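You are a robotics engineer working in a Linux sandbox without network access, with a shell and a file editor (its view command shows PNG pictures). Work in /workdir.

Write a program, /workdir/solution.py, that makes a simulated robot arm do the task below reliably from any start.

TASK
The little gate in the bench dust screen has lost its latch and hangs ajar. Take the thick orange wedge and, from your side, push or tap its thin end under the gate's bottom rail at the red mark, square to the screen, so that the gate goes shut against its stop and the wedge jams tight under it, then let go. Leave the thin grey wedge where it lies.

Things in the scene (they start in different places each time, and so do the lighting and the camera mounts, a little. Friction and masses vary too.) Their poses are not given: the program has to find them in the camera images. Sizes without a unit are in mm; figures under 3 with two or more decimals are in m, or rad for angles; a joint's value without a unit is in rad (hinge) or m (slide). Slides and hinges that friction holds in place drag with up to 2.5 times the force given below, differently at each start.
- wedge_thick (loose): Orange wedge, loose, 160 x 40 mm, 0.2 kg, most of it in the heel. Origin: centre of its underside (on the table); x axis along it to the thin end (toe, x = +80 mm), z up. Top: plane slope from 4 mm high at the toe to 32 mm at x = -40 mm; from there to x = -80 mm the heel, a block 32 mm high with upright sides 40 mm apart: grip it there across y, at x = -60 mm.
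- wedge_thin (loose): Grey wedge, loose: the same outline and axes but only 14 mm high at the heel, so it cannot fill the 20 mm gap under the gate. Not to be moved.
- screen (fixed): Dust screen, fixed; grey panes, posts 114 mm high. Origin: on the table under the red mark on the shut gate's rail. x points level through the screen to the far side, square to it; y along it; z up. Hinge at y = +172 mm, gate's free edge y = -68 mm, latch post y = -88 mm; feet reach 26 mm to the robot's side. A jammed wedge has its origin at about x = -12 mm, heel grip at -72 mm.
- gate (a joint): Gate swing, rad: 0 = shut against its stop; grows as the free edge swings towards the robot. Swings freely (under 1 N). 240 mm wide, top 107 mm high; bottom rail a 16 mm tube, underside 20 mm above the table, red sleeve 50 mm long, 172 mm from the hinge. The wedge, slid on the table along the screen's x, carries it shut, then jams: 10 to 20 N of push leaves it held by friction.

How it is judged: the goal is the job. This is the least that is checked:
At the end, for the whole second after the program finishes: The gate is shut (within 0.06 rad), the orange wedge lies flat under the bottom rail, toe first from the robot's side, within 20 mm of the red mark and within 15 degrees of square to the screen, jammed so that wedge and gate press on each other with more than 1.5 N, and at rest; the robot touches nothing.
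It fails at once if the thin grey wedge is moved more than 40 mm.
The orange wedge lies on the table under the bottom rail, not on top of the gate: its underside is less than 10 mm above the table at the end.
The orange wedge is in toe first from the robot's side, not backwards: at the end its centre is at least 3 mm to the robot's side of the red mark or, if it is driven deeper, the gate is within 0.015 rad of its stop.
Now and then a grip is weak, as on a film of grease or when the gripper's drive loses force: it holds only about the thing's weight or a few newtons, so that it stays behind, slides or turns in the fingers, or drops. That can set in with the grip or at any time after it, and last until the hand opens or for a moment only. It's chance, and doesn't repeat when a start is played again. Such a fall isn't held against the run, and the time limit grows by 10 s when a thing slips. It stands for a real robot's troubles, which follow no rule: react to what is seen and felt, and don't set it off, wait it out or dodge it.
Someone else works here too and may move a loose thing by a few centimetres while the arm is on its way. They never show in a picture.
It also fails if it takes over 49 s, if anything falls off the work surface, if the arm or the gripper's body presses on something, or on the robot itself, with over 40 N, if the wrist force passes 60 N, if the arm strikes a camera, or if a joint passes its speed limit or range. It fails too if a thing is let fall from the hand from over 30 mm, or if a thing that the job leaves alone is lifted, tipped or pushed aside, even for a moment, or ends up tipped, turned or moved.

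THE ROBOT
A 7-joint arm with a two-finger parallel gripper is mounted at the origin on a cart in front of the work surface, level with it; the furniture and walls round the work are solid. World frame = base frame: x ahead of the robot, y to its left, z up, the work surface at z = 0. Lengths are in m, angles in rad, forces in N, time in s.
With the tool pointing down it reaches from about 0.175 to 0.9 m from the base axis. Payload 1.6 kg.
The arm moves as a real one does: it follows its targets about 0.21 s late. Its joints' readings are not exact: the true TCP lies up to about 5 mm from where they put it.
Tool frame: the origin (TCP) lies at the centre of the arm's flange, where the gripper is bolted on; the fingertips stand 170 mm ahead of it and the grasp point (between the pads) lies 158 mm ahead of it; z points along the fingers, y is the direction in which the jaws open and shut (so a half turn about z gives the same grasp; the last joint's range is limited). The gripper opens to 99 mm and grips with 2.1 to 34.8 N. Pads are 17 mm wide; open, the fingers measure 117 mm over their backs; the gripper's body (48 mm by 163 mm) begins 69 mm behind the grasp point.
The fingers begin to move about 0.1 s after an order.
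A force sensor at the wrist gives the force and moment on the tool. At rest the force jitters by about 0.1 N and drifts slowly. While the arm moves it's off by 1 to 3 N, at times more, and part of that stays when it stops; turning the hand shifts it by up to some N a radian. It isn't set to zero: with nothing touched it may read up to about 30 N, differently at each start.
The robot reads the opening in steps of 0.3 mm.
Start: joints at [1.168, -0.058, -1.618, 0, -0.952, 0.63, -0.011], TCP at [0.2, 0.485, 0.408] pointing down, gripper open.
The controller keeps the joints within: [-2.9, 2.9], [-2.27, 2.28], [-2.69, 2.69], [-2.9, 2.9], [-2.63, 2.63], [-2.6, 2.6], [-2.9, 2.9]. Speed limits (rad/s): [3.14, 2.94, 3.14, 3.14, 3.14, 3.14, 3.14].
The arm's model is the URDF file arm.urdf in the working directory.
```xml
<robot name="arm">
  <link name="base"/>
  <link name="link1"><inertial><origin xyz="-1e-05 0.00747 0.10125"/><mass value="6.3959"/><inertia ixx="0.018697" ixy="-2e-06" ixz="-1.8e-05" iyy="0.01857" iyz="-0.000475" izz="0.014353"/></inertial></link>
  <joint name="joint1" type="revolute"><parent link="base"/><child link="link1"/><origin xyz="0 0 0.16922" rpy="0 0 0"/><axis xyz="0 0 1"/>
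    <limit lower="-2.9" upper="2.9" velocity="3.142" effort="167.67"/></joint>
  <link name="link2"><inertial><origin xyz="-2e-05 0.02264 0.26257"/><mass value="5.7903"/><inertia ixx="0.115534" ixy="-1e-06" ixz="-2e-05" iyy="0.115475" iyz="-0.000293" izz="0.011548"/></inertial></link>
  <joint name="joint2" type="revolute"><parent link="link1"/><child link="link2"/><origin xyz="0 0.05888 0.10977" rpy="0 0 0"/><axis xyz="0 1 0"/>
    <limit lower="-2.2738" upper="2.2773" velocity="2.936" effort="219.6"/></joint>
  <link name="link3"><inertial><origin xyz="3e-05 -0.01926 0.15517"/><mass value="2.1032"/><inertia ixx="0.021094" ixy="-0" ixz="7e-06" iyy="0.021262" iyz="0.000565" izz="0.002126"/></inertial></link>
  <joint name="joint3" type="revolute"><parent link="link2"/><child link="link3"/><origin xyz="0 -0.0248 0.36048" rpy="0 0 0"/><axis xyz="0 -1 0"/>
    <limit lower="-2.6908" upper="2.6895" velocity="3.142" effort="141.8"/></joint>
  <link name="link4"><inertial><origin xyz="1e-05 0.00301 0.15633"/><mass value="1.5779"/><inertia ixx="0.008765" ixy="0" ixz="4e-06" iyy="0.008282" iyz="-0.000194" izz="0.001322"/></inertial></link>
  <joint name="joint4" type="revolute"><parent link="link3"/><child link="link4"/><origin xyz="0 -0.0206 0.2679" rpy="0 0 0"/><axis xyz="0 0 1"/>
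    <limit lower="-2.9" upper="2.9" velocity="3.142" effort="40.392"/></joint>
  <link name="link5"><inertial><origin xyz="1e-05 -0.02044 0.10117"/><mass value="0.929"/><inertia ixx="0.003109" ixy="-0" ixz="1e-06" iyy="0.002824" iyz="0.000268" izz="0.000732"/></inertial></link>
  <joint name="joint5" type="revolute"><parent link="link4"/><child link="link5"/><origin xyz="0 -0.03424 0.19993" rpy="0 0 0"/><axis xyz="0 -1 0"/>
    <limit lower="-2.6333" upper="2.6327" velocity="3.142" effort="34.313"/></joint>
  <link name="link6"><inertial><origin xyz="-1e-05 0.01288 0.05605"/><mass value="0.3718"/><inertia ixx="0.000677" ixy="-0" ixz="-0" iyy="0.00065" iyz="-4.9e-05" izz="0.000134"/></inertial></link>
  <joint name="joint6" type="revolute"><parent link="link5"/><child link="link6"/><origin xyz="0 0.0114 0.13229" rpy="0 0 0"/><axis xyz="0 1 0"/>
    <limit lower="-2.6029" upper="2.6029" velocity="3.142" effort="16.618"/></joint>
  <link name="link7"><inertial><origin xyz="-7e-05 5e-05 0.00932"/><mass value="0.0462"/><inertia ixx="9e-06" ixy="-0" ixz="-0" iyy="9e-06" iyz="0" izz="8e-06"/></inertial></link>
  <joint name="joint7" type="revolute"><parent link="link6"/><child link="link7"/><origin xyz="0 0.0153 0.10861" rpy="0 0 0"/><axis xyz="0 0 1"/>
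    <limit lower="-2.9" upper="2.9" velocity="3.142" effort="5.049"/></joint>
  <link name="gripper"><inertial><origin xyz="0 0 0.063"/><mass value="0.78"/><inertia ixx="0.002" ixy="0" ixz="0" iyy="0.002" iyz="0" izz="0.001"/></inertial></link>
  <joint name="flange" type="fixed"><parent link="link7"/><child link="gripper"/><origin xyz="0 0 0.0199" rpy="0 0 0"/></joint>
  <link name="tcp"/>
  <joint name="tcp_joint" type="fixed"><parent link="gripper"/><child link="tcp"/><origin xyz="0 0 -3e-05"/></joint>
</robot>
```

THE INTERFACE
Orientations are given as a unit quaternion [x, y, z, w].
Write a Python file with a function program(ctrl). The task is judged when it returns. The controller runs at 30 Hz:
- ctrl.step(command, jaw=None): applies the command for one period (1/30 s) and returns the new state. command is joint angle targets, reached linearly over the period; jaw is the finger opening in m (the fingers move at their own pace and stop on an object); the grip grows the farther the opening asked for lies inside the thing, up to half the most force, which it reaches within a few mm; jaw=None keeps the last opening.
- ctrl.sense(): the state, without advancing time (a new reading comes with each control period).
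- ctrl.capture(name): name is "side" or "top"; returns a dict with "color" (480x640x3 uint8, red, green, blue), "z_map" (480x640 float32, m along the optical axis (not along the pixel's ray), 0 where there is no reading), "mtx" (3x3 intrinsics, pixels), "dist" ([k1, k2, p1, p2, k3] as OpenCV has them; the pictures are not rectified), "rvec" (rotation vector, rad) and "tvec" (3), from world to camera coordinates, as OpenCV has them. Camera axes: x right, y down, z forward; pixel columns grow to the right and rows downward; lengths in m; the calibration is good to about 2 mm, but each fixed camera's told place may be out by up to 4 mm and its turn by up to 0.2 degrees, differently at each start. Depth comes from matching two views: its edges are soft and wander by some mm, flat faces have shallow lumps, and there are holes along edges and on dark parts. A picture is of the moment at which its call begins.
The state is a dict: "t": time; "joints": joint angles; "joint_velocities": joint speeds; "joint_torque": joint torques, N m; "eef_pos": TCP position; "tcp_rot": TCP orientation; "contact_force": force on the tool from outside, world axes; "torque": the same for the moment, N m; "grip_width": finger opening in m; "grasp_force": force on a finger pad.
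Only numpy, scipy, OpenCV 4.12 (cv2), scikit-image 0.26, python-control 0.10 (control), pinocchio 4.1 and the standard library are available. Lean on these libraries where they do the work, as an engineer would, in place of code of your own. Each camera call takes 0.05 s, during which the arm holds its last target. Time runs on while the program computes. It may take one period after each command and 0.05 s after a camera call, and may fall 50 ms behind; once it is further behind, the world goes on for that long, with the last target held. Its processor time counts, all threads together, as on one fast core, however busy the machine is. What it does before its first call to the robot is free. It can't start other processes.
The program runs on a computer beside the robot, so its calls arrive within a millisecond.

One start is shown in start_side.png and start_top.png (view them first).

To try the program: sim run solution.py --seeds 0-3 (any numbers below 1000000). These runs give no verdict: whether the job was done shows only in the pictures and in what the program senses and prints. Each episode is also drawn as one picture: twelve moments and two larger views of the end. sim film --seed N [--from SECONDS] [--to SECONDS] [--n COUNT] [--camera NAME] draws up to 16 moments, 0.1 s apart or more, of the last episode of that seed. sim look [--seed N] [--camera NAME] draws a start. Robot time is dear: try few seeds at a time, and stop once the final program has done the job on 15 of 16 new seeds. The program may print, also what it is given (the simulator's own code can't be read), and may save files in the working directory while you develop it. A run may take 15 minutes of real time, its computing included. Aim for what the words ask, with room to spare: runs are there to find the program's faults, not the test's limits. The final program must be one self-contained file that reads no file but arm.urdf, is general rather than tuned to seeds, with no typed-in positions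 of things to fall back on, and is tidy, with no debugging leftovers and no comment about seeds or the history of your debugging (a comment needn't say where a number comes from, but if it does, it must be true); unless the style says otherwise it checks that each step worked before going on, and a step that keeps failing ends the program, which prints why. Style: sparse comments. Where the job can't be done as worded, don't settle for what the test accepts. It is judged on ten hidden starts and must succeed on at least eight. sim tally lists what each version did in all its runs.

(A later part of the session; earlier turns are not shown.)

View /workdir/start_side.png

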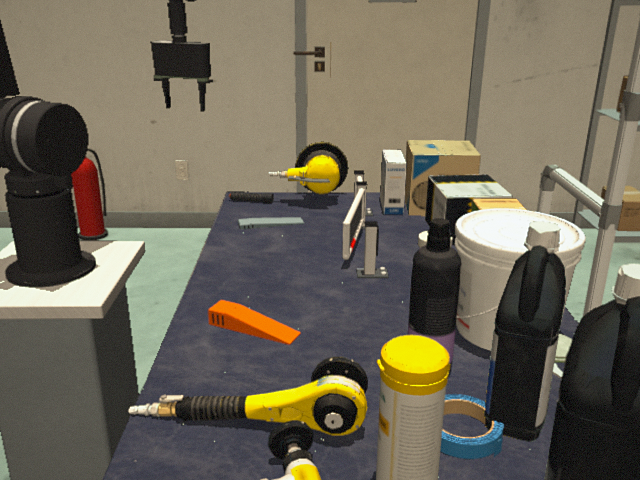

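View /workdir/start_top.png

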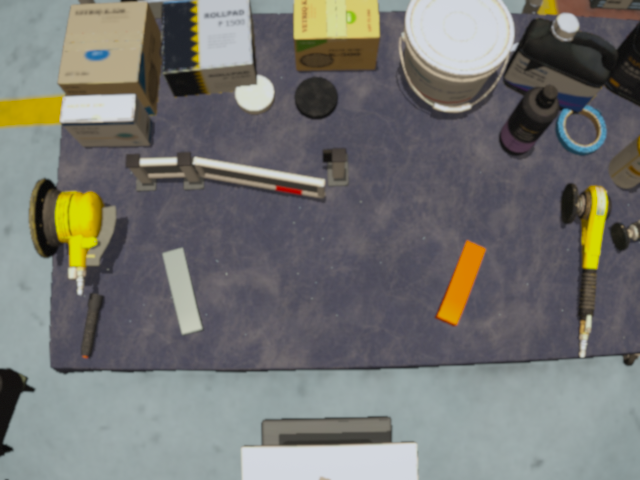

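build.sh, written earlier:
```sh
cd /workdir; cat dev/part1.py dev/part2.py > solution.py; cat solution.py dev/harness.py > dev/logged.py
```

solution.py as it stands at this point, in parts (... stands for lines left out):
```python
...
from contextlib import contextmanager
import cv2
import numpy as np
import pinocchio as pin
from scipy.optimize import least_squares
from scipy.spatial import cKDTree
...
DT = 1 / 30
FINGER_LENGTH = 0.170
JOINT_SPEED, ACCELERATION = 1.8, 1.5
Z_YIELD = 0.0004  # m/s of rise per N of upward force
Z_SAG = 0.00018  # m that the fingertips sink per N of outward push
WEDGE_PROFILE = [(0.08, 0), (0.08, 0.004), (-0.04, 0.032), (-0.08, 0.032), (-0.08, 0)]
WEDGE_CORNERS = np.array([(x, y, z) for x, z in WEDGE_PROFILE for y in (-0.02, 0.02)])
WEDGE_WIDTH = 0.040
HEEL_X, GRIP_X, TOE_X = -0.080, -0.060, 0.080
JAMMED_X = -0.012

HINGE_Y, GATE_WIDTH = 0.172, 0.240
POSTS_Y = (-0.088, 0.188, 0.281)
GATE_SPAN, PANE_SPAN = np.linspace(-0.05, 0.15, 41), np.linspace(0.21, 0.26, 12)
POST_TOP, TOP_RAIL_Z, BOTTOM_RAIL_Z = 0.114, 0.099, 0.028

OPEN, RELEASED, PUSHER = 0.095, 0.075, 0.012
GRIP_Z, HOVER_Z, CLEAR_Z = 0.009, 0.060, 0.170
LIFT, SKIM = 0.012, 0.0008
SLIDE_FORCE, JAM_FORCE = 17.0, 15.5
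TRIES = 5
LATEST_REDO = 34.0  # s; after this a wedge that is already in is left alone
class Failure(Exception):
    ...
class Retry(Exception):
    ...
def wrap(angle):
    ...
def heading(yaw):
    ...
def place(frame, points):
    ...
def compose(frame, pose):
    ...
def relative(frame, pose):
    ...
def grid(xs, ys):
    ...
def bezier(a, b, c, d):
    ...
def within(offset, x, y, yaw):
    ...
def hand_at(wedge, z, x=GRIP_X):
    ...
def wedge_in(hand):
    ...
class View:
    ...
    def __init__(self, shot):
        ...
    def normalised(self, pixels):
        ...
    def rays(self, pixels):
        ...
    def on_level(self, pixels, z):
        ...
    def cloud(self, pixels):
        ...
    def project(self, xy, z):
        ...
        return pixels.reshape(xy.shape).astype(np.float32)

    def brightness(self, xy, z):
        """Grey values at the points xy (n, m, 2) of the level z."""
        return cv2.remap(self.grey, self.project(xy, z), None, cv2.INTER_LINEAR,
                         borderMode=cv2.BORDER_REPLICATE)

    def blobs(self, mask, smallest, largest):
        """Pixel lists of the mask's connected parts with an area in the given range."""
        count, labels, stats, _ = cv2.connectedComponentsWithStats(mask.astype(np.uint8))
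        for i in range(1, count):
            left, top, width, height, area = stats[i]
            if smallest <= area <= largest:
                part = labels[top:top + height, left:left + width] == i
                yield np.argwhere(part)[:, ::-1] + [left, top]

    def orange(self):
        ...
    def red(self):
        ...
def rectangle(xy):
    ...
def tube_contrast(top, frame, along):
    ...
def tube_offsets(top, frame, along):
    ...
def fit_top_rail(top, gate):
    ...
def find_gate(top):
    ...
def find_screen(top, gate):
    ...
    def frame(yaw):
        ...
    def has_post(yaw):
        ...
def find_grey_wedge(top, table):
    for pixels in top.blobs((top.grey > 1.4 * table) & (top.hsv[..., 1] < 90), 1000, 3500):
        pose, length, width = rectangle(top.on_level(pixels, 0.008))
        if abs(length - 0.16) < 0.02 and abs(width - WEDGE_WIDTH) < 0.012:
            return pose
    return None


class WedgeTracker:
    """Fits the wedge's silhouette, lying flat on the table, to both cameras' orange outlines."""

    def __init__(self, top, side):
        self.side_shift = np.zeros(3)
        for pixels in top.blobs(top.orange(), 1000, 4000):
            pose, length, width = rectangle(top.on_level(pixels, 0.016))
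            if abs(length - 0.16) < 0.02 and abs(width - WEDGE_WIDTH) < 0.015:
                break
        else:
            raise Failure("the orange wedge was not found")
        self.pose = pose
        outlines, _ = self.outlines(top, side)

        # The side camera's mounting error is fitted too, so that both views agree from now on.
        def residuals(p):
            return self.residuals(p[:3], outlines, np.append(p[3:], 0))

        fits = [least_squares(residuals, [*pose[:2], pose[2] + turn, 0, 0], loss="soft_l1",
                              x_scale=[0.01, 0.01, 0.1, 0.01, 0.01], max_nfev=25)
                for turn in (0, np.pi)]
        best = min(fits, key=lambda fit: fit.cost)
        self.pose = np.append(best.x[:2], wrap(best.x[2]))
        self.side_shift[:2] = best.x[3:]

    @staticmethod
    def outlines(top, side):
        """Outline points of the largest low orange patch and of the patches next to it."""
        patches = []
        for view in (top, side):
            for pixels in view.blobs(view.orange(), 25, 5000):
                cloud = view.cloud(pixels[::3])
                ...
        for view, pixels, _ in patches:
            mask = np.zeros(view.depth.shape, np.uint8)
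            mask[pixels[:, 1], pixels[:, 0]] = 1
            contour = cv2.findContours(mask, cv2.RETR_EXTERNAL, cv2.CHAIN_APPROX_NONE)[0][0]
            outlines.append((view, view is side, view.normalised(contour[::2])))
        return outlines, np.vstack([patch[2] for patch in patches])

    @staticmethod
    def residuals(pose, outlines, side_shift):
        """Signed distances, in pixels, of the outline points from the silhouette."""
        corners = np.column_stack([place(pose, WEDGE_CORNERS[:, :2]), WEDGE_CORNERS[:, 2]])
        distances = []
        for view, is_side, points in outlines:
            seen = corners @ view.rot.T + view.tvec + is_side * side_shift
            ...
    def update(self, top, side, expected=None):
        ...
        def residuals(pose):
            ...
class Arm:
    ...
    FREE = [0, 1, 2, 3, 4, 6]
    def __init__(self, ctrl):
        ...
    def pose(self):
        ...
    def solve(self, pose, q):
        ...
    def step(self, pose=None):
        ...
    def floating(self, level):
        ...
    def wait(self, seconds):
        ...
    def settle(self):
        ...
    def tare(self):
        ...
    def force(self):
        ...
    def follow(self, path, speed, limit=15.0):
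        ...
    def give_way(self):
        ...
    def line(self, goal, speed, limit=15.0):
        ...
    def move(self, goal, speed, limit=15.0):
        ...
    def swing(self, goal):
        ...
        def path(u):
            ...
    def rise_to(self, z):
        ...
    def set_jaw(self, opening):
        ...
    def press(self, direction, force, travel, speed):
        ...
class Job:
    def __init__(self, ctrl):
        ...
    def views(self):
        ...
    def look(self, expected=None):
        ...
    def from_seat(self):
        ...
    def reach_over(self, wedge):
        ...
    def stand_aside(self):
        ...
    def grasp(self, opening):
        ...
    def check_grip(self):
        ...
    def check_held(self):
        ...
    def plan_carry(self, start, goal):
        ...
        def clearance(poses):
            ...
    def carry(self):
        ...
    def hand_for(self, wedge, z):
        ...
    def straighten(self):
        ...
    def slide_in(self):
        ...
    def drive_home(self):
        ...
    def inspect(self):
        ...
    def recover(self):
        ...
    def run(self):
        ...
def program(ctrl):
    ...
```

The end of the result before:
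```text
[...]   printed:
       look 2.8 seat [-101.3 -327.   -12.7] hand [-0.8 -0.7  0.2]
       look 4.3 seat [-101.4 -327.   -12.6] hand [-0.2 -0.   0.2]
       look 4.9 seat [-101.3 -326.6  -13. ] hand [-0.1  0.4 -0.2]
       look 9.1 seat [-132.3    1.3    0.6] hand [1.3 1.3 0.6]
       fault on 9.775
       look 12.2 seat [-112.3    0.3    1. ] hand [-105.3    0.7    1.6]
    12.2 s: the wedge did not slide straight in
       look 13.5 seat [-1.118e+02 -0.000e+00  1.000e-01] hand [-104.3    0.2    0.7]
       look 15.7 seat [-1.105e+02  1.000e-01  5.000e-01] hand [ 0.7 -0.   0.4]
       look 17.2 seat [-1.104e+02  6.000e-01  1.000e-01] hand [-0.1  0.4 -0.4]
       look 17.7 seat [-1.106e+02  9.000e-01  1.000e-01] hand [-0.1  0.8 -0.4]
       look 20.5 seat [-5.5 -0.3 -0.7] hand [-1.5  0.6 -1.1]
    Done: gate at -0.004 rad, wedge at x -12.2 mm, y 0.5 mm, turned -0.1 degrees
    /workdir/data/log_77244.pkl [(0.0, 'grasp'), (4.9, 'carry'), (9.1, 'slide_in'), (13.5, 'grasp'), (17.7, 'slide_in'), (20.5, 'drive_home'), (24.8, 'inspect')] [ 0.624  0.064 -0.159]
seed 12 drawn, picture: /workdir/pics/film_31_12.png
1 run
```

```bash
cd /workdir; python3 - <<'E'
s=open('dev/part1.py').read()
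s=s.replace("    def blobs(self, mask,","    @staticmethod\n    def blobs(mask,")
s=s.replace('''        self.pose = pose
        outlines, _''','''        outlines, _''')
s=s.replace("POSTS_Y = (-0.088, 0.188, 0.281)","POSTS_Y = (-0.088, 0.188, 0.281)  # latch post and the fixed pane's two posts")
open('dev/part1.py','w').write(s)
E
sh dev/build.sh; cat solution.py; awk 'length>110' solution.py
```

```bash
cd /workdir; sim run solution.py --seeds 100-107
```

```text
"""Wedge the dust screen's gate shut with the orange wedge.

Planar poses are (x, y, yaw). A hand pose is (x, y, z, yaw) of the point between the
fingertips, tool pointing down, jaws closing across the yaw direction.
"""
from contextlib import contextmanager

import cv2
import numpy as np
import pinocchio as pin
from scipy.optimize import least_squares
from scipy.spatial import cKDTree

cv2.setNumThreads(1)

DT = 1 / 30
FINGER_LENGTH = 0.170
JOINT_SPEED, ACCELERATION = 1.8, 1.5
Z_YIELD = 0.0004  # m/s of rise per N of upward force
Z_SAG = 0.00018  # m that the fingertips sink per N of outward push

WEDGE_PROFILE = [(0.08, 0), (0.08, 0.004), (-0.04, 0.032), (-0.08, 0.032), (-0.08, 0)]
WEDGE_CORNERS = np.array([(x, y, z) for x, z in WEDGE_PROFILE for y in (-0.02, 0.02)])
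WEDGE_WIDTH = 0.040
HEEL_X, GRIP_X, TOE_X = -0.080, -0.060, 0.080
JAMMED_X = -0.012

HINGE_Y, GATE_WIDTH = 0.172, 0.240
POSTS_Y = (-0.088, 0.188, 0.281)  # latch post and the fixed pane's two posts
GATE_SPAN, PANE_SPAN = np.linspace(-0.05, 0.15, 41), np.linspace(0.21, 0.26, 12)
POST_TOP, TOP_RAIL_Z, BOTTOM_RAIL_Z = 0.114, 0.099, 0.028

OPEN, RELEASED, PUSHER = 0.095, 0.075, 0.012
GRIP_Z, HOVER_Z, CLEAR_Z = 0.009, 0.060, 0.170
LIFT, SKIM = 0.012, 0.0008
SLIDE_FORCE, JAM_FORCE = 17.0, 15.5
TRIES = 5
LATEST_REDO = 34.0  # s; after this a wedge that is already in is left alone


class Failure(Exception):
    """The job cannot go on."""


class Retry(Exception):
    """A step went wrong; let go, look again and start over."""


def wrap(angle):
    return (angle + np.pi) % (2 * np.pi) - np.pi


def heading(yaw):
    return np.array([np.cos(yaw), np.sin(yaw)])


def place(frame, points):
    """Points (..., 2) given in a planar frame, in that frame's parent."""
    c, s = heading(frame[2])
    return np.asarray(points, float) @ np.array([[c, s], [-s, c]]) + frame[:2]


def compose(frame, pose):
    return np.append(place(frame, pose[:2]), wrap(frame[2] + pose[2]))


def relative(frame, pose):
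    return compose(np.array([0, 0, -frame[2]]), np.asarray(pose) - [frame[0], frame[1], 0])


def grid(xs, ys):
    return np.stack(np.meshgrid(xs, ys, indexing="ij"), -1)


def bezier(a, b, c, d):
    return lambda u: (1 - u) ** 3 * a + 3 * u * (1 - u) * ((1 - u) * b + u * c) + u ** 3 * d


def within(offset, x, y, yaw):
    return bool(np.all(np.abs(offset) < [x, y, yaw]))


def hand_at(wedge, z, x=GRIP_X):
    return np.array([*place(wedge, [x, 0]), z, wedge[2]])


def wedge_in(hand):
    return compose(hand[[0, 1, 3]], [-GRIP_X, 0, 0])


class View:
    """One picture with its camera model."""

    def __init__(self, shot):
        self.color, self.depth = shot["color"], shot["z_map"]
        self.mtx, self.dist = np.asarray(shot["mtx"], float), np.asarray(shot["dist"], float)
        self.rot = cv2.Rodrigues(np.asarray(shot["rvec"], float))[0]
        self.tvec = np.asarray(shot["tvec"], float).ravel()
        self.centre = -self.tvec @ self.rot
        self.hsv = cv2.cvtColor(self.color, cv2.COLOR_RGB2HSV)
        self.grey = cv2.cvtColor(self.color, cv2.COLOR_RGB2GRAY).astype(np.float32)

    def normalised(self, pixels):
        pixels = np.asarray(pixels, float).reshape(-1, 1, 2)
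        stop = (cv2.TERM_CRITERIA_COUNT, 15, 0)
        return cv2.undistortPointsIter(pixels, self.mtx, self.dist, None, None, stop)[:, 0]

    def rays(self, pixels):
        n = self.normalised(pixels)
        return np.column_stack([n, np.ones(len(n))]) @ self.rot

    def on_level(self, pixels, z):
        rays = self.rays(pixels)
        return (self.centre + rays * (z - self.centre[2]) / rays[:, 2:])[:, :2]

    def cloud(self, pixels):
        depth = self.depth[pixels[:, 1], pixels[:, 0]]
        return (self.centre + self.rays(pixels) * depth[:, None])[depth > 0]

    def project(self, xy, z):
        points = np.dstack([xy, np.full(xy.shape[:2], z)]).reshape(-1, 3)
        pixels = cv2.projectPoints(points @ self.rot.T + self.tvec, np.zeros(3), np.zeros(3),
                                   self.mtx, self.dist)[0]
        return pixels.reshape(xy.shape).astype(np.float32)

    def brightness(self, xy, z):
        """Grey values at the points xy (n, m, 2) of the level z."""
        return cv2.remap(self.grey, self.project(xy, z), None, cv2.INTER_LINEAR,
                         borderMode=cv2.BORDER_REPLICATE)

    @staticmethod
    def blobs(mask, smallest, largest):
        """Pixel lists of the mask's connected parts with an area in the given range."""
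        count, labels, stats, _ = cv2.connectedComponentsWithStats(mask.astype(np.uint8))
        for i in range(1, count):
            left, top, width, height, area = stats[i]
            if smallest <= area <= largest:
                part = labels[top:top + height, left:left + width] == i
                yield np.argwhere(part)[:, ::-1] + [left, top]

    def orange(self):
        hue, saturation, value = cv2.split(self.hsv)
        return (hue >= 5) & (hue <= 22) & (saturation > 150) & (value > 70)

    def red(self):
        hue, saturation, value = cv2.split(self.hsv)
        return ((hue <= 4) | (hue >= 170)) & (saturation > 130) & (value > 55)


def rectangle(xy):
    """Pose, length and width of the smallest rectangle round the points."""
    centre, (a, b), degrees = cv2.minAreaRect(xy.astype(np.float32))
    return np.append(centre, np.radians(degrees + 90 * (b > a))), max(a, b), min(a, b)


def tube_contrast(top, frame, along):
    """How much brighter the frame's y axis is than both its sides, at the top tubes' height."""
    near, middle, far = top.brightness(place(frame, grid([-0.014, 0, 0.014], along)), TOP_RAIL_Z)
    return np.mean(middle - np.maximum(near, far))


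def tube_offsets(top, frame, along):
    """The x of the bright top tube's centre at each y along the frame."""
    across = np.linspace(-0.012, 0.012, 25)
    strip = top.brightness(place(frame, grid(across, along)), TOP_RAIL_Z)
    weight = np.maximum(strip - (strip.max(0) + strip.min(0)) / 2, 0) + 1e-6
    return across @ weight / weight.sum(0)


def fit_top_rail(top, gate):
    """Turn and shift the gate's frame (origin at the red mark) onto its top tube."""
    for _ in range(3):
        offsets = tube_offsets(top, gate, GATE_SPAN)
        line = least_squares(lambda p: p[0] - p[1] * GATE_SPAN - offsets, [0, 0],
                             loss="cauchy", f_scale=0.0007)
        gate = compose(gate, [line.x[0], 0, line.x[1]])
    return gate, np.median(np.abs(line.fun)) < 0.001 and tube_contrast(top, gate, GATE_SPAN) > 15


def find_gate(top):
    for pixels in top.blobs(top.red(), 40, 400):
        mark, length, width = rectangle(top.on_level(pixels, BOTTOM_RAIL_Z))
        cloud = top.cloud(pixels)
        if not (0.04 < length < 0.06 and width < 0.025 and len(cloud)
                and 0 < np.median(cloud[:, 2]) < 0.1):
            continue
        # The hinge is on the left of the mark, as seen from the robot.
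        square = wrap(2 * (mark[2] + np.pi / 2)) / 2
        frames = [np.append(mark[:2], square + turn) for turn in np.arange(-0.25, 0.25, 0.02)]
        gate, good = fit_top_rail(top, max(frames, key=lambda f: tube_contrast(top, f, GATE_SPAN)))
        if good:
            return gate
    raise Failure("the gate's red mark and top rail were not found")


def find_screen(top, gate):
    """Swing a frame about the hinge until it meets the latch post and the fixed pane's top tube."""
    hinge = place(gate, [0, HINGE_Y])
    latch = grid(np.linspace(-0.025, 0.015, 12), POSTS_Y[0] + np.linspace(-0.012, 0.008, 6))

    def frame(yaw):
        return compose(np.append(hinge, yaw), [0, -HINGE_Y, 0])

    def has_post(yaw):
        pixels = top.project(place(frame(yaw), latch), POST_TOP).reshape(-1, 2)
        heights = top.cloud(np.clip(pixels.astype(int), 0, [639, 479]))[:, 2]
        return np.sum((heights > 0.06) & (heights < 0.13)) >= 5

    yaws = filter(has_post, gate[2] + np.arange(-0.05, 0.8, 0.02))
    yaw = max(yaws, key=lambda yaw: tube_contrast(top, frame(yaw), PANE_SPAN), default=None)
    if yaw is not None:
        for _ in range(4):
            yaw -= np.median(tube_offsets(top, frame(yaw), PANE_SPAN) / (PANE_SPAN - HINGE_Y))
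        if has_post(yaw) and tube_contrast(top, frame(yaw), PANE_SPAN) > 15:
            return frame(yaw)
    raise Failure("the screen's latch post and fixed pane were not found")


def find_grey_wedge(top, table):
    for pixels in top.blobs((top.grey > 1.4 * table) & (top.hsv[..., 1] < 90), 1000, 3500):
        pose, length, width = rectangle(top.on_level(pixels, 0.008))
        if abs(length - 0.16) < 0.02 and abs(width - WEDGE_WIDTH) < 0.012:
            return pose
    return None


class WedgeTracker:
    """Fits the wedge's silhouette, lying flat on the table, to both cameras' orange outlines."""

    def __init__(self, top, side):
        self.side_shift = np.zeros(3)
        for pixels in top.blobs(top.orange(), 1000, 4000):
            pose, length, width = rectangle(top.on_level(pixels, 0.016))
            if abs(length - 0.16) < 0.02 and abs(width - WEDGE_WIDTH) < 0.015:
                break
        else:
            raise Failure("the orange wedge was not found")
        outlines, _ = self.outlines(top, side)

        # The side camera's mounting error is fitted too, so that both views agree from now on.
        def residuals(p):
            return self.residuals(p[:3], outlines, np.append(p[3:], 0))

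        fits = [least_squares(residuals, [*pose[:2], pose[2] + turn, 0, 0], loss="soft_l1",
                              x_scale=[0.01, 0.01, 0.1, 0.01, 0.01], max_nfev=25)
                for turn in (0, np.pi)]
        best = min(fits, key=lambda fit: fit.cost)
        self.pose = np.append(best.x[:2], wrap(best.x[2]))
        self.side_shift[:2] = best.x[3:]

    @staticmethod
    def outlines(top, side):
        """Outline points of the largest low orange patch and of the patches next to it."""
        patches = []
        for view in (top, side):
            for pixels in view.blobs(view.orange(), 25, 5000):
                cloud = view.cloud(pixels[::3])
                hue = np.median(view.hsv[pixels[:, 1], pixels[:, 0], 0])
                if len(cloud) > 3 and hue <= 21 and -0.02 < np.median(cloud[:, 2]) < 0.045:
                    patches.append((view, pixels, cloud[cloud[:, 2] < 0.045, :2]))
        if not patches:
            raise Retry("the wedge is not in sight")
        anchor = np.median(max(patches, key=lambda patch: len(patch[1]))[2], axis=0)
        patches = [p for p in patches if np.linalg.norm(np.median(p[2], axis=0) - anchor) < 0.13]
        outlines = []
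        for view, pixels, _ in patches:
            mask = np.zeros(view.depth.shape, np.uint8)
            mask[pixels[:, 1], pixels[:, 0]] = 1
            contour = cv2.findContours(mask, cv2.RETR_EXTERNAL, cv2.CHAIN_APPROX_NONE)[0][0]
            outlines.append((view, view is side, view.normalised(contour[::2])))
        return outlines, np.vstack([patch[2] for patch in patches])

    @staticmethod
    def residuals(pose, outlines, side_shift):
        """Signed distances, in pixels, of the outline points from the silhouette."""
        corners = np.column_stack([place(pose, WEDGE_CORNERS[:, :2]), WEDGE_CORNERS[:, 2]])
        distances = []
        for view, is_side, points in outlines:
            seen = corners @ view.rot.T + view.tvec + is_side * side_shift
            seen = seen[:, :2] / seen[:, 2:]
            hull = seen[cv2.convexHull(seen.astype(np.float32), returnPoints=False).ravel()]
            normals = (np.roll(hull, -1, 0) - hull)[:, ::-1] * [1, -1]
            normals /= np.linalg.norm(normals, axis=1, keepdims=True)
            outside = (points @ normals.T - (normals * hull).sum(1)).max(1)
            distances.append(outside * view.mtx[0, 0] + 0.5)
        return np.concatenate(distances)

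    def update(self, top, side, expected=None):
        if expected is not None:
            self.pose = expected
        outlines, cloud = self.outlines(top, side)

        # Outline points inside the silhouette may be the edge of whatever hides the wedge.
        def residuals(pose):
            r = self.residuals(pose, outlines, self.side_shift)
            return np.where(r > 0, r, -np.sqrt(np.log1p(r * r)))

        box = rectangle(cloud)[0]
        starts = [self.pose, box, box + [0, 0, np.pi]]
        fits = [least_squares(residuals, start, loss="soft_l1", x_scale=[0.01, 0.01, 0.1],
                              max_nfev=20, ftol=1e-3) for start in starts]
        best = min(fits, key=lambda fit: fit.cost)
        if np.mean(best.fun > 2.5) > 0.1 or np.mean(np.abs(best.fun) < 1.1) < 0.4:
            raise Retry("the wedge is not seen lying flat on the table")
        self.pose = np.append(best.x[:2], wrap(best.x[2]))
        return self.pose


class Arm:
    """Cartesian moves with the tool down. Joint 6 keeps its starting angle."""

    FREE = [0, 1, 2, 3, 4, 6]

    def __init__(self, ctrl):
        self.model = pin.buildModelFromUrdf("arm.urdf")
        self.data = self.model.createData()
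        self.tcp = self.model.getFrameId("tcp")
        self.ctrl = ctrl
        self.state = ctrl.sense()
        self.q = np.array(self.state["joints"], float)
        self.target = self.pose()
        self.jaw = None
        self.level, self.rise = None, 0.0
        self.forces = [np.array(self.state["contact_force"])]
        self.tare()

    def pose(self):
        rot = pin.Quaternion(np.array(self.state["tcp_rot"], float)).normalized().matrix()
        tips = self.state["eef_pos"] + FINGER_LENGTH * rot[:, 2]
        return np.append(tips, np.arctan2(-rot[1, 0], -rot[0, 0]))

    def solve(self, pose, q):
        c, s = heading(pose[3])
        goal = pin.SE3(np.array([[-c, -s, 0], [-s, c, 0], [0, 0, -1.0]]),
                       pose[:3] + [0, 0, FINGER_LENGTH])
        q = q.copy()
        for _ in range(20):
            jacobian = pin.computeFrameJacobian(self.model, self.data, q, self.tcp)
            pin.framesForwardKinematics(self.model, self.data, q)
            error = pin.log6(self.data.oMf[self.tcp].actInv(goal))
            if np.linalg.norm(error.vector) < 1e-6:
                break
            q[self.FREE] += np.linalg.lstsq(jacobian[:, self.FREE], error.vector, rcond=1e-4)[0]
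        if np.linalg.norm(error.vector) > 1e-4 or np.any(np.abs(q) > self.model.upperPositionLimit - 0.03):
            raise Failure(f"the hand pose {np.round(pose, 3)} is out of reach")
        return q

    def step(self, pose=None):
        if pose is not None:
            pose = np.array(pose)
            if self.level is not None:
                force = self.force()
                outward = max(0, -force[:2] @ pose[:2] / np.linalg.norm(pose[:2]))
                self.rise = np.clip(self.rise + Z_YIELD * force[2] * DT, 0, 0.006)
                pose[2] = self.target[2] + 0.5 * (self.level + self.rise + Z_SAG * outward - self.target[2])
            self.q = self.solve(pose, self.q)
            self.target = pose
        self.state = self.ctrl.step(self.q, jaw=self.jaw)
        self.forces = self.forces[-3:] + [np.array(self.state["contact_force"])]

    @contextmanager
    def floating(self, level):
        """Keep a push at this level, rising as needed so as not to bear down on the table."""
        self.level, self.rise = level, 0.0
        try:
            yield
        finally:
            self.level = None

    def wait(self, seconds):
        for _ in range(round(seconds / DT)):
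            self.step()

    def settle(self):
        for _ in range(20):
            self.step()
            if np.max(np.abs(self.state["joint_velocities"])) < 0.01:
                return

    def tare(self):
        self.zero = np.mean(self.forces, axis=0)

    def force(self):
        return np.mean(self.forces[-2:], axis=0) - self.zero

    def follow(self, path, speed, limit=15.0):
        """Run smoothly along path(0..1); stop, and return False, on a force over the limit."""
        poses, joints = [path(u) for u in np.linspace(0, 1, 21)], [self.q]
        for pose in poses[1:]:
            joints.append(self.solve(pose, joints[-1]))
        length = np.linalg.norm(np.diff(poses, axis=0)[:, :3], axis=1).sum()
        sweep = 20 * np.abs(np.diff(joints, axis=0)).max()
        seconds = max(1.5 * length / speed, np.sqrt(6 * length / ACCELERATION), 1.5 * sweep / JOINT_SPEED, 0.2)
        for u in np.linspace(0, 1, int(seconds / DT) + 2)[1:]:
            self.step(path(u * u * (3 - 2 * u)))
            if np.linalg.norm(self.force()) > limit:
                self.give_way()
                return False
        return True

    def give_way(self):
        """Bring the target back to where the lagging arm is."""
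        start, goal = self.q, np.array(self.state["joints"], float)
        self.target = self.pose()
        for self.q in np.linspace(start, goal, int(np.abs(goal - start).max() / (2 * DT)) + 2)[1:]:
            self.step()

    def line(self, goal, speed, limit=15.0):
        start = self.target
        change = np.append(goal[:3] - start[:3], wrap(goal[3] - start[3]))
        return self.follow(lambda u: start + u * change, speed, limit)

    def move(self, goal, speed, limit=15.0):
        if not self.line(goal, speed, limit):
            raise Retry("the hand met something on its way")

    def swing(self, goal):
        """Move on an arc about the base, changing height only towards the end."""
        start, end = (np.array([np.hypot(x, y), np.arctan2(y, x), z, wrap(yaw - np.arctan2(y, x))])
                      for x, y, z, yaw in (self.target, goal))

        def path(u):
            across = 1 - (1 - u) ** 1.5
            radius, bearing, z, turn = start + (end - start) * [across, across, u ** 3, across]
            return np.array([*radius * heading(bearing), z, bearing + turn])

        if not self.follow(path, 0.6):
            raise Retry("the hand met something on its way")

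    def rise_to(self, z):
        if self.target[2] < z:
            self.move(np.array([*self.target[:2], z, self.target[3]]), 0.25, limit=35.0)

    def set_jaw(self, opening):
        self.jaw = opening
        self.wait(0.2)
        for _ in range(40):
            before = self.state["grip_width"]
            self.wait(2 * DT)
            if abs(self.state["grip_width"] - before) < 0.0004:
                return

    def press(self, direction, force, travel, speed):
        """Creep along a direction until it is resisted with the force; False if it never is."""
        direction = np.append(direction, 0)
        start = self.target
        while (self.target - start) @ direction < travel:
            felt = -self.force() @ direction[:3]
            if felt > force:
                return True
            if np.linalg.norm(self.force()) > 30:
                self.give_way()
                raise Retry("the hand is blocked")
            self.step(self.target + direction * speed * DT * np.clip(1 - felt / force, 0.35, 1))
        return False


class Job:
    def __init__(self, ctrl):
        self.ctrl = ctrl
        self.arm = Arm(ctrl)
        top, side = self.views()
        self.gate = find_gate(top)
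        self.screen = find_screen(top, self.gate)
        self.seat = compose(self.screen, [JAMMED_X, 0, 0])
        self.tracker = WedgeTracker(top, side)
        in_front = grid(np.linspace(-0.25, -0.1, 10), np.linspace(-0.2, 0.2, 20))
        self.table = np.median(top.brightness(place(self.screen, in_front), 0))
        self.grey = find_grey_wedge(top, self.table)
        if self.grey is None:
            print("The grey wedge was not found, so the way is planned without it")

    def views(self):
        return View(self.ctrl.capture("top")), View(self.ctrl.capture("side"))

    def look(self, expected=None):
        top, side = self.views()
        grey = find_grey_wedge(top, self.table)
        if grey is not None:
            self.grey = grey
        return self.tracker.update(top, side, expected)

    def from_seat(self):
        return relative(self.seat, self.tracker.pose)

    def reach_over(self, wedge):
        arm, goal = self.arm, hand_at(wedge, HOVER_Z)
        if np.linalg.norm(goal[:2] - arm.target[:2]) < 0.08:
            arm.rise_to(HOVER_Z)
            arm.move(goal, 0.25)
        else:
            arm.rise_to(CLEAR_Z)
            arm.swing(goal)
        arm.settle()

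    def stand_aside(self):
        bearing = np.arctan2(self.seat[1], self.seat[0]) + 0.6
        self.arm.rise_to(CLEAR_Z)
        self.arm.swing(np.array([*0.45 * heading(bearing), CLEAR_Z, bearing]))
        self.arm.settle()

    def grasp(self, opening):
        arm, wedge = self.arm, self.tracker.pose
        arm.jaw = opening
        for _ in range(4):
            self.reach_over(wedge)
            aimed, wedge = wedge, self.look()
            if within(relative(aimed, wedge), 0.006, 0.006, 0.06):
                break
        else:
            raise Retry("the wedge does not keep still")
        arm.tare()
        arm.move(hand_at(wedge, GRIP_Z), 0.07, limit=6.0)
        arm.settle()
        aimed, wedge = wedge, self.look()
        if not within(relative(aimed, wedge), 0.03, 0.02, 0.3):
            raise Retry("the wedge moved as the hand came down")
        if not within(relative(aimed, wedge), 0.004, 0.004, 0.04):
            arm.move(hand_at(wedge, GRIP_Z), 0.08, limit=8.0)
            arm.settle()
        arm.set_jaw(0.0)
        self.check_held()

    def check_grip(self):
        state = self.arm.state
        if abs(state["grip_width"] - WEDGE_WIDTH) > 0.004 or state["grasp_force"] < 5:
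            raise Retry("the heel is not held firmly between the fingers")

    def check_held(self):
        self.check_grip()
        held = wedge_in(self.arm.pose())
        if not within(relative(held, self.look(held)), 0.012, 0.015, 0.15):
            raise Retry("the wedge has slipped in the fingers")

    def plan_carry(self, start, goal):
        """A curve for the wedge that bows towards the robot as far as needed to stay clear."""
        outline = grid(np.linspace(HEEL_X, TOE_X, 17), [-0.02, 0.02]).reshape(-1, 2)
        with_fingers = np.vstack([outline, [[GRIP_X, -0.03], [GRIP_X, 0.03]]])
        rail = grid([-0.008], np.linspace(HINGE_Y - GATE_WIDTH, HINGE_Y, 25))[0]
        feet = grid([-0.026], np.add.outer(POSTS_Y, np.linspace(-0.02, 0.02, 5)).ravel())[0]
        near = [place(self.gate, rail), place(self.screen, feet)]
        if self.grey is not None:
            near.append(place(self.grey, outline))
        obstacles = cKDTree(np.vstack(near))

        def clearance(poses):
            return obstacles.query(np.vstack([place(pose, with_fingers) for pose in poses]))[0].min()

        goal = np.append(goal[:2], start[2] + wrap(goal[2] - start[2]))
        back = -np.append(heading(self.screen[2]), 0)
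        wanted = min(0.02, clearance([start]), max(clearance([goal]), 0.008)) - 0.001
        for bow in np.arange(0, 0.09, 0.02):
            path = bezier(start, start + bow * back, goal + bow * back, goal)
            if clearance(map(path, np.linspace(0, 1, 40))) >= wanted:
                return path
        raise Failure("there is no clear way for the wedge to the gate")

    def carry(self):
        """Take the held wedge to the front of the gate and set it down, aimed at the red mark."""
        arm = self.arm
        free_edge = GATE_WIDTH * np.sin(wrap(self.screen[2] - self.gate[2]))
        front = compose(self.screen, [-free_edge - 0.03 - TOE_X, 0, 0])
        path = self.plan_carry(wedge_in(arm.target), front)
        arm.rise_to(GRIP_Z + LIFT)
        if not arm.follow(lambda u: hand_at(path(u), GRIP_Z + LIFT), 0.25):
            raise Retry("the wedge met something on its way")
        arm.settle()
        self.check_grip()
        arm.tare()
        touched = arm.press([0, 0, -1], 2.5, LIFT + 0.003, 0.008)
        arm.give_way()
        if not touched:
            raise Retry("the wedge was not felt to touch down")
        self.check_held()

    def hand_for(self, wedge, z):
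        """The hand pose that puts the wedge at this pose, as it was last seen to be held."""
        hand = relative(self.tracker.pose, self.arm.pose()[[0, 1, 3]])
        return np.insert(compose(wedge, hand), 2, z)

    def straighten(self):
        """Drag a wedge that already lies before the red mark into line."""
        arm = self.arm
        goal = compose(self.seat, [min(self.from_seat()[0], -0.02), 0, 0])
        with arm.floating(arm.target[2] + SKIM):
            arm.move(hand_at(goal, GRIP_Z), 0.04, limit=25.0)
        arm.settle()
        self.check_held()

    def slide_in(self):
        """Slide the held wedge under the rail, swinging the gate shut, to just short of the jam."""
        arm, forward = self.arm, heading(self.seat[2])
        start = arm.target
        goal = self.hand_for(compose(self.seat, [-0.005, 0, 0]), start[2])
        distance = (goal - start)[:2] @ forward
        ahead = np.append(forward, [0, 0])
        correction = np.append(goal[:3] - start[:3], wrap(goal[3] - start[3])) - distance * ahead
        speed = advance = 0.0
        with arm.floating(start[2] + SKIM):
            while advance < distance + 0.02:
                to_go = (goal - arm.pose())[:2] @ forward
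                felt = -arm.force()[:2] @ forward
                if to_go < 0.001 or felt > SLIDE_FORCE or np.linalg.norm(arm.force()) > 30:
                    break
                wanted = min(0.07 * (1 - felt / SLIDE_FORCE), 2 * to_go)
                speed = min(speed + 0.2 * DT, max(wanted, 0.012))
                advance += speed * DT
                arm.step(start + advance * ahead + min(advance / 0.04, 1) * correction)
        arm.give_way()
        arm.set_jaw(RELEASED)
        self.look(wedge_in(arm.pose()))
        if not within(self.from_seat(), 0.04, 0.013, 0.15):
            raise Retry("the wedge did not slide straight in")

    def drive_home(self):
        """Push on the back of the heel, which leaves the wedge free to lie flat as it jams."""
        arm = self.arm
        line = np.append(arm.target[:2], self.seat[2])
        heel = HEEL_X + relative(line, self.tracker.pose)[0]
        behind = hand_at(line, GRIP_Z, heel - 0.028)
        arm.tare()
        arm.move(behind, 0.15)
        arm.wait(0.1)
        arm.set_jaw(PUSHER)
        if arm.state["grip_width"] > PUSHER + 0.005:
            raise Retry("the fingers did not close behind the heel")
        arm.tare()
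        with arm.floating(GRIP_Z):
            jammed = arm.press(np.append(heading(line[2]), 0), JAM_FORCE,
                               0.045 - self.from_seat()[0], 0.02)
        arm.wait(0.3)
        arm.move(behind, 0.08, limit=35.0)
        if not jammed:
            raise Retry("the wedge did not jam")

    def inspect(self):
        self.stand_aside()
        top, side = self.views()
        x, y, turn = relative(self.screen, self.tracker.update(top, side))
        gate, seen = fit_top_rail(top, self.screen)
        swing = wrap(self.screen[2] - gate[2])
        report = (f"gate at {swing:.3f} rad, wedge at x {1000 * x:.1f} mm, y {1000 * y:.1f} mm, "
                  f"turned {np.degrees(turn):.1f} degrees")
        if not (seen and abs(swing) < 0.03 and within([x - JAMMED_X, y, turn], 0.008, 0.014, 0.17)):
            trouble = Retry if self.arm.state["t"] < LATEST_REDO else Failure
            raise trouble(f"the result is not right: {report}")
        return report

    def recover(self):
        arm = self.arm
        arm.settle()
        arm.set_jaw(max(RELEASED, arm.jaw))
        arm.tare()
        arm.rise_to(HOVER_Z)
        arm.settle()
        try:
            self.look()
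        except Retry:
            self.stand_aside()
            self.look()

    def run(self):
        for attempt in range(TRIES):
            try:
                if attempt:
                    self.recover()
                self.grasp(RELEASED if within(self.from_seat(), np.inf, 0.1, np.inf) else OPEN)
                if not within(self.from_seat(), np.inf, 0.04, 0.4):
                    self.carry()
                elif not within(self.from_seat(), np.inf, 0.010, 0.12):
                    self.straighten()
                self.slide_in()
                self.drive_home()
                return self.inspect()
            except Retry as trouble:
                print(f"{self.arm.state['t']:.1f} s: {trouble}")
        self.arm.set_jaw(RELEASED)
        self.arm.tare()
        self.arm.rise_to(CLEAR_Z)
        raise Failure(f"all {TRIES} tries went wrong")


def program(ctrl):
    try:
        print("Done:", Job(ctrl).run())
    except (Failure, Retry) as reason:
        print("Stopped:", reason)
        seconds = max(1.5 * length / speed, np.sqrt(6 * length / ACCELERATION), 1.5 * sweep / JOINT_SPEED, 0.2)
```

```text
seed 100: ran (19.4 s, 0.53 s of it while the program computed)
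  peaks (forces smoothed over 0.04 s; joint_speed as a share of its limit): {'wrist_N': 17.96, 'joint_speed': 0.26}
  printed:
    Done: gate at -0.006 rad, wedge at x -11.9 mm, y -0.7 mm, turned 0.3 degrees
seed 101: ran (20.21 s, 0.24 s of it while the program computed)
  peaks (forces smoothed over 0.04 s; joint_speed as a share of its limit): {'wrist_N': 17.06, 'joint_speed': 0.4}
  printed:
    Done: gate at 0.001 rad, wedge at x -12.1 mm, y 0.4 mm, turned -0.1 degrees
seed 102: ran (21.52 s, 0.29 s of it while the program computed)
  peaks (forces smoothed over 0.04 s; joint_speed as a share of its limit): {'wrist_N': 17.4, 'joint_speed': 0.4}; upsets: ['wedge_thick was moved 26 mm at 2.1 s']
  printed:
    Done: gate at -0.008 rad, wedge at x -11.4 mm, y 1.4 mm, turned 0.3 degrees
seed 103: ran (21.02 s, 0.35 s of it while the program computed)
  peaks (forces smoothed over 0.04 s; joint_speed as a share of its limit): {'wrist_N': 17.96, 'joint_speed': 0.3}; upsets: ['wedge_thick was moved 18 mm at 1.3 s']
  printed:
    Done: gate at -0.004 rad, wedge at x -10.1 mm, y 2.9 mm, turned -0.3 degrees
seed 104: ran (19.68 s, 0.05 s of it while the program computed)
  peaks (forces smoothed over 0.04 s; joint_speed as a share of its limit): {'wrist_N': 17.74, 'joint_speed': 0.31}
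  printed:
    Done: gate at -0.004 rad, wedge at x -12.6 mm, y 0.7 mm, turned 0.1 degrees
seed 105: ran (21.23 s)
  peaks (forces smoothed over 0.04 s; joint_speed as a share of its limit): {'wrist_N': 17.52, 'joint_speed': 0.41}; upsets: ['wedge_thick was moved 29 mm at 1.9 s']
  printed:
    Done: gate at -0.003 rad, wedge at x -11.9 mm, y -2.8 mm, turned 0.2 degrees
seed 106: ran (20.32 s, 0.35 s of it while the program computed)
  peaks (forces smoothed over 0.04 s; joint_speed as a share of its limit): {'wrist_N': 17.54, 'joint_speed': 0.35}
  printed:
    Done: gate at 0.007 rad, wedge at x -10.3 mm, y -1.0 mm, turned 0.1 degrees
seed 107: ran (20.17 s)
  peaks (forces smoothed over 0.04 s; joint_speed as a share of its limit): {'wrist_N': 17.73, 'joint_speed': 0.42}
  printed:
    Done: gate at -0.000 rad, wedge at x -13.4 mm, y 1.5 mm, turned -0.1 degrees
seed 100 drawn, picture: /workdir/pics/film_39_100.png
seed 101 drawn, picture: /workdir/pics/film_39_101.png
seed 102 drawn, picture: /workdir/pics/film_39_102.png
seed 103 drawn, picture: /workdir/pics/film_39_103.png
seed 104 drawn, picture: /workdir/pics/film_39_104.png
seed 105 drawn, picture: /workdir/pics/film_39_105.png
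seed 106 drawn, picture: /workdir/pics/film_39_106.png
seed 107 drawn, picture: /workdir/pics/film_39_107.png
8 run
```

```bash
cd /workdir; sim run solution.py --seeds 108-115; sim tally
```

View /workdir/pics/film_39_103.png

```text
seed 108: ran (21.56 s, 0.23 s of it while the program computed)
  peaks (forces smoothed over 0.04 s; joint_speed as a share of its limit): {'wrist_N': 17.15, 'joint_speed': 0.41}; upsets: ['wedge_thick was moved 27 mm at 1.8 s']
  printed:
    Done: gate at -0.006 rad, wedge at x -11.1 mm, y -1.4 mm, turned 0.2 degrees
seed 109: ran (19.22 s, 0.12 s of it while the program computed)
  peaks (forces smoothed over 0.04 s; joint_speed as a share of its limit): {'wrist_N': 17.11, 'joint_speed': 0.27}
  printed:
    Done: gate at -0.002 rad, wedge at x -12.1 mm, y 1.8 mm, turned 0.0 degrees
seed 110: ran (20.4 s, 0.37 s of it while the program computed)
  peaks (forces smoothed over 0.04 s; joint_speed as a share of its limit): {'wrist_N': 17.2, 'joint_speed': 0.28}
  printed:
    Done: gate at -0.009 rad, wedge at x -11.1 mm, y -1.5 mm, turned -0.0 degrees
seed 111: ran (20.71 s, 0.51 s of it while the program computed)
  peaks (forces smoothed over 0.04 s; joint_speed as a share of its limit): {'wrist_N': 17.65, 'joint_speed': 0.29}
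  printed:
    Done: gate at 0.013 rad, wedge at x -16.8 mm, y 2.1 mm, turned -0.9 degrees
seed 112: ran (19.07 s)
  peaks (forces smoothed over 0.04 s; joint_speed as a share of its limit): {'wrist_N': 18.37, 'joint_speed': 0.38}
  printed:
    Done: gate at -0.008 rad, wedge at x -10.2 mm, y 0.1 mm, turned 0.2 degrees
seed 113: ran (19.49 s, 0.09 s of it while the program computed)
  peaks (forces smoothed over 0.04 s; joint_speed as a share of its limit): {'wrist_N': 17.7, 'joint_speed': 0.42}
  printed:
    Done: gate at -0.003 rad, wedge at x -11.5 mm, y 0.6 mm, turned -0.2 degrees
seed 114: ran (20.23 s, 0.07 s of it while the program computed)
  peaks (forces smoothed over 0.04 s; joint_speed as a share of its limit): {'wrist_N': 18.01, 'joint_speed': 0.29}
  printed:
    Done: gate at -0.004 rad, wedge at x -11.8 mm, y 1.8 mm, turned -0.1 degrees
seed 115: ran (21.85 s, 1.65 s of it while the program computed)
  peaks (forces smoothed over 0.04 s; joint_speed as a share of its limit): {'wrist_N': 17.45, 'joint_speed': 0.42}
  printed:
    Done: gate at -0.003 rad, wedge at x -11.9 mm, y -0.8 mm, turned -0.3 degrees
seed 108 drawn, picture: /workdir/pics/film_47_108.png
seed 109 drawn, picture: /workdir/pics/film_47_109.png
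seed 110 drawn, picture: /workdir/pics/film_47_110.png
seed 111 drawn, picture: /workdir/pics/film_47_111.png
seed 112 drawn, picture: /workdir/pics/film_47_112.png
seed 113 drawn, picture: /workdir/pics/film_47_113.png
seed 114 drawn, picture: /workdir/pics/film_47_114.png
seed 115 drawn, picture: /workdir/pics/film_47_115.png
8 run
versions 1-2: 7 runs
version 3, dev/logged.py: 1 runs, on seeds 0; peak wrist force 3 N, highest fall 0 mm, largest shift of a thing to be left alone 0 mm
version 4, dev/logged.py: 1 runs, on seeds 0; peak wrist force 3 N, highest fall 0 mm, largest shift of a thing to be left alone 0 mm
version 5, dev/logged.py: 1 runs, on seeds 0; peak wrist force 23 N, highest fall 0 mm, largest shift of a thing to be left alone 0 mm
version 6, dev/pulled.py: 1 runs, on seeds 0; peak wrist force 18 N, highest fall 0 mm, largest shift of a thing to be left alone 0 mm
version 7, dev/pulled.py: 5 runs, on seeds 1-5; peak wrist force 24 N, highest fall 0 mm, largest shift of a thing to be left alone 0 mm
version 8, dev/pulled.py: 3 runs, on seeds 1-3; peak wrist force 18 N, highest fall 0 mm, largest shift of a thing to be left alone 0 mm
version 9, dev/logged.py: 8 runs, on seeds 6-13; peak wrist force 18 N, highest fall 0 mm, largest shift of a thing to be left alone 0 mm
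version 10, dev/faulty.py: 1 runs, on seeds 9; peak wrist force 18 N, highest fall 0 mm, largest shift of a thing to be left alone 0 mm
version 11, dev/faulty.py: 1 runs, on seeds 10; peak wrist force 18 N, highest fall 3 mm, largest shift of a thing to be left alone 0 mm
version 12, dev/faulty.py: 1 runs, on seeds 11; peak wrist force 18 N, highest fall 6 mm, largest shift of a thing to be left alone 0 mm
version 13, dev/faulty.py: 1 runs, on seeds 12; peak wrist force 18 N, highest fall 0 mm, largest shift of a thing to be left alone 0 mm
version 14, solution.py as it stands: 16 runs, on seeds 100-115; peak wrist force 18 N, highest fall 0 mm, largest shift of a thing to be left alone 0 mm
```

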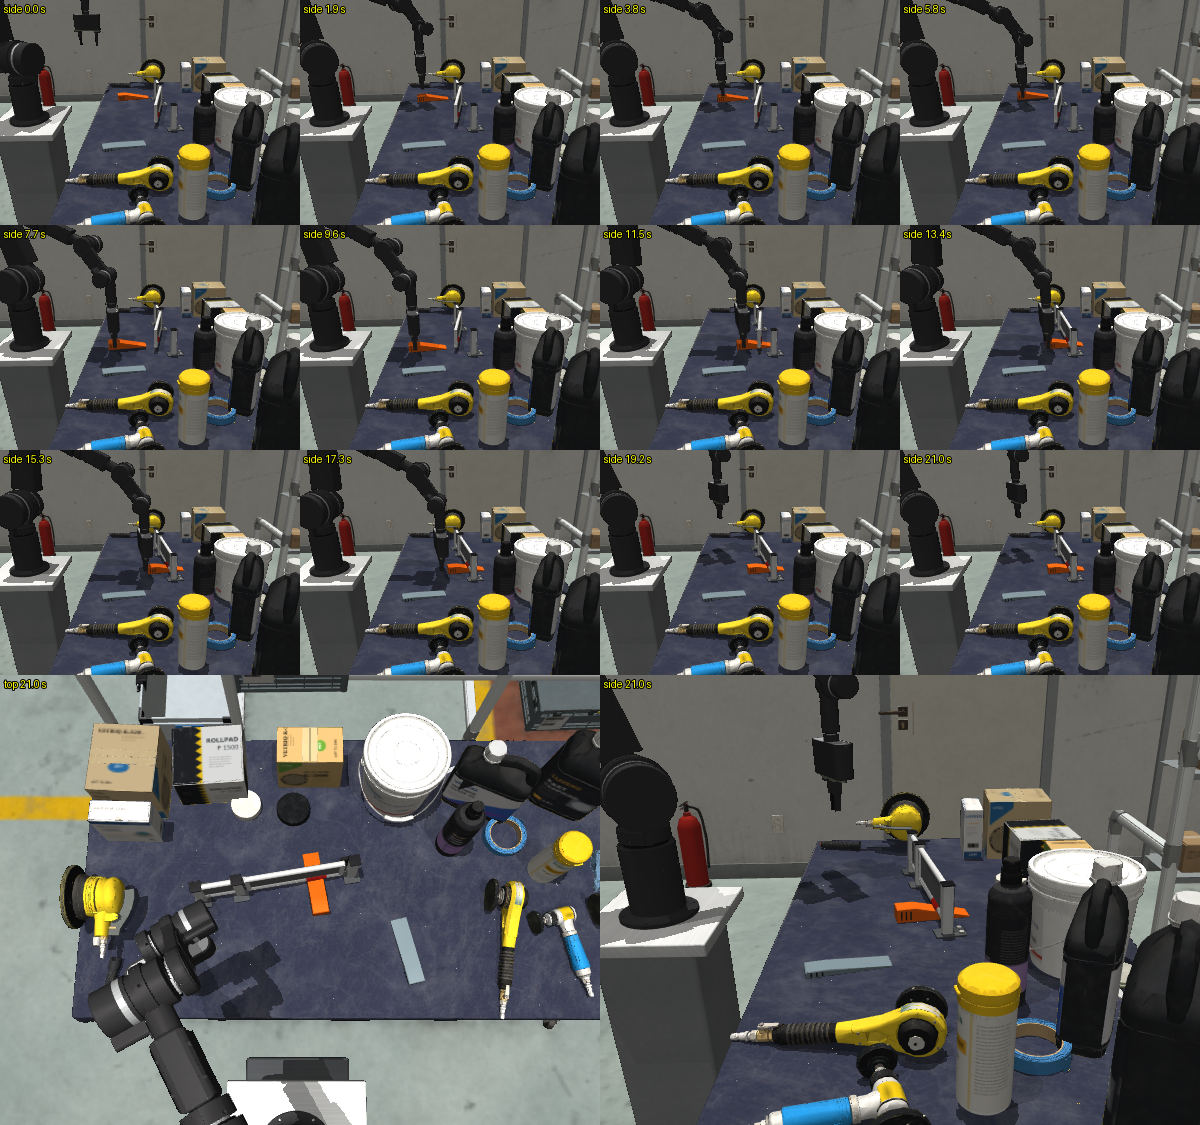

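```bash
cd /workdir; python3 -c "
import cv2,numpy as np
o=[]
for n in('47_111','47_110'):
    im=cv2.imread(f'pics/film_{n}.png');o.append(np.hstack([cv2.resize(a,None,fx=3.3,fy=3.3,interpolation=cv2.INTER_CUBIC) for a in(im[790:950,160:440],im[820:980,830:1060])]))
cv2.imwrite('pics/d.png',np.vstack(o))"
```

View /workdir/pics/d.png

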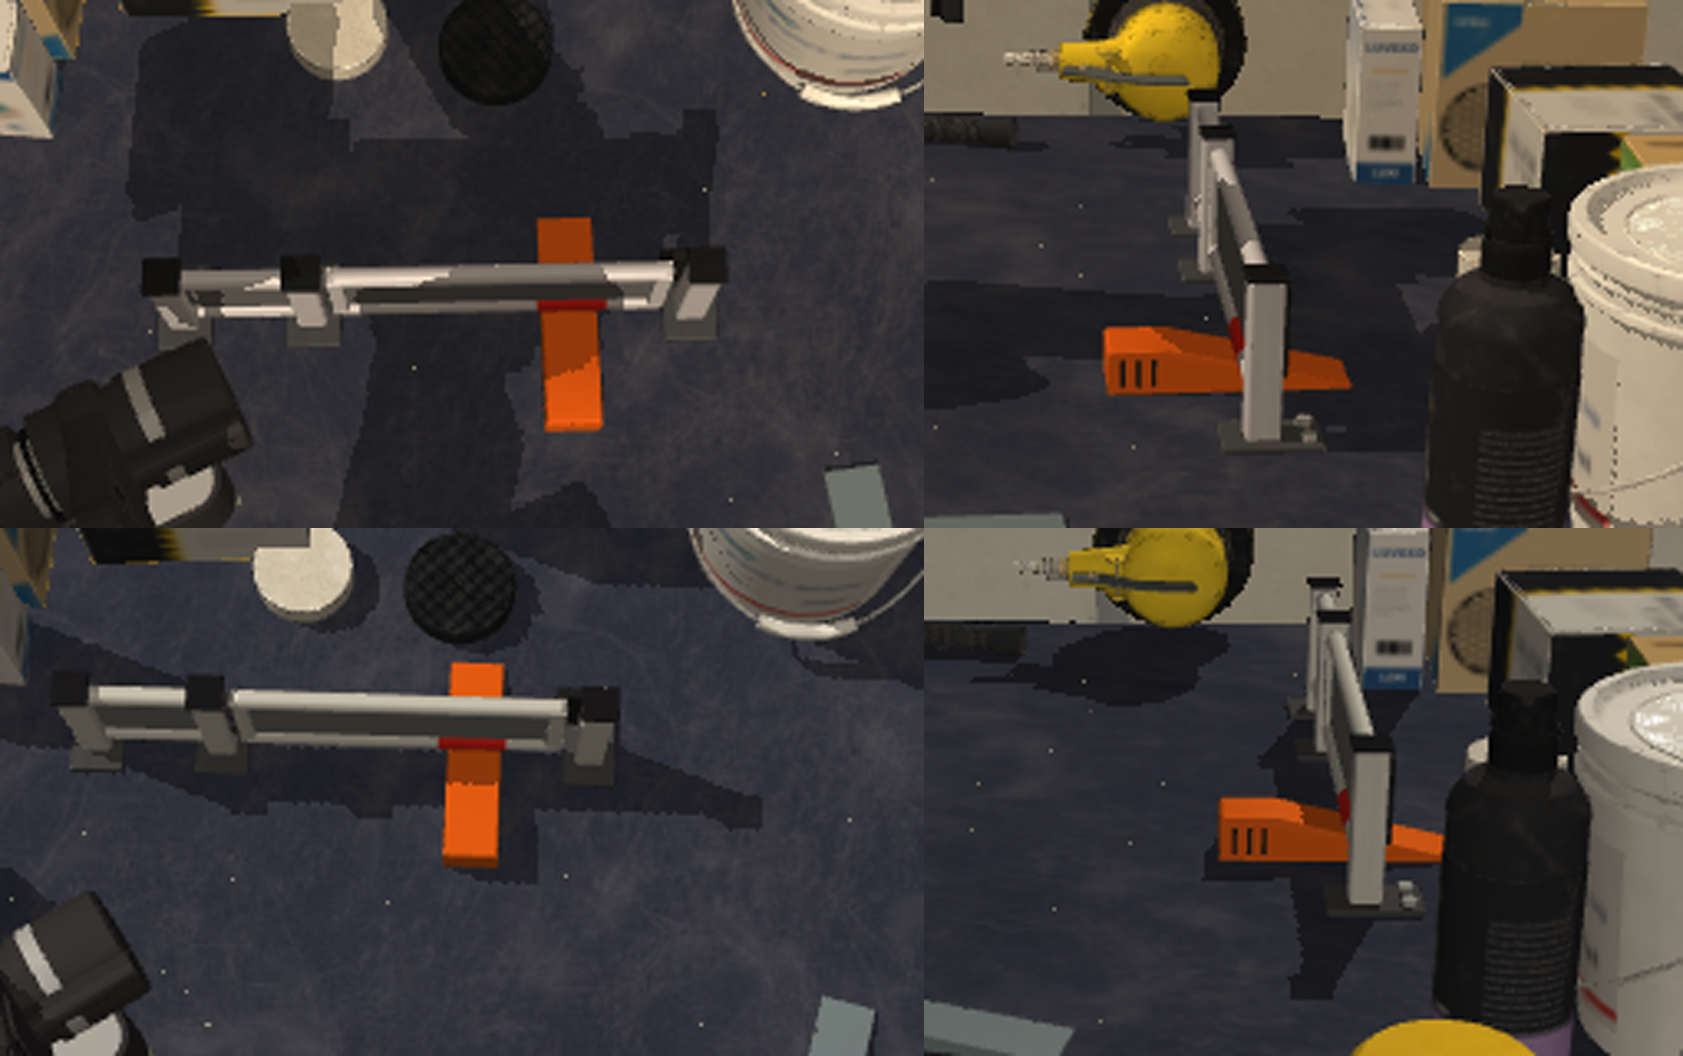

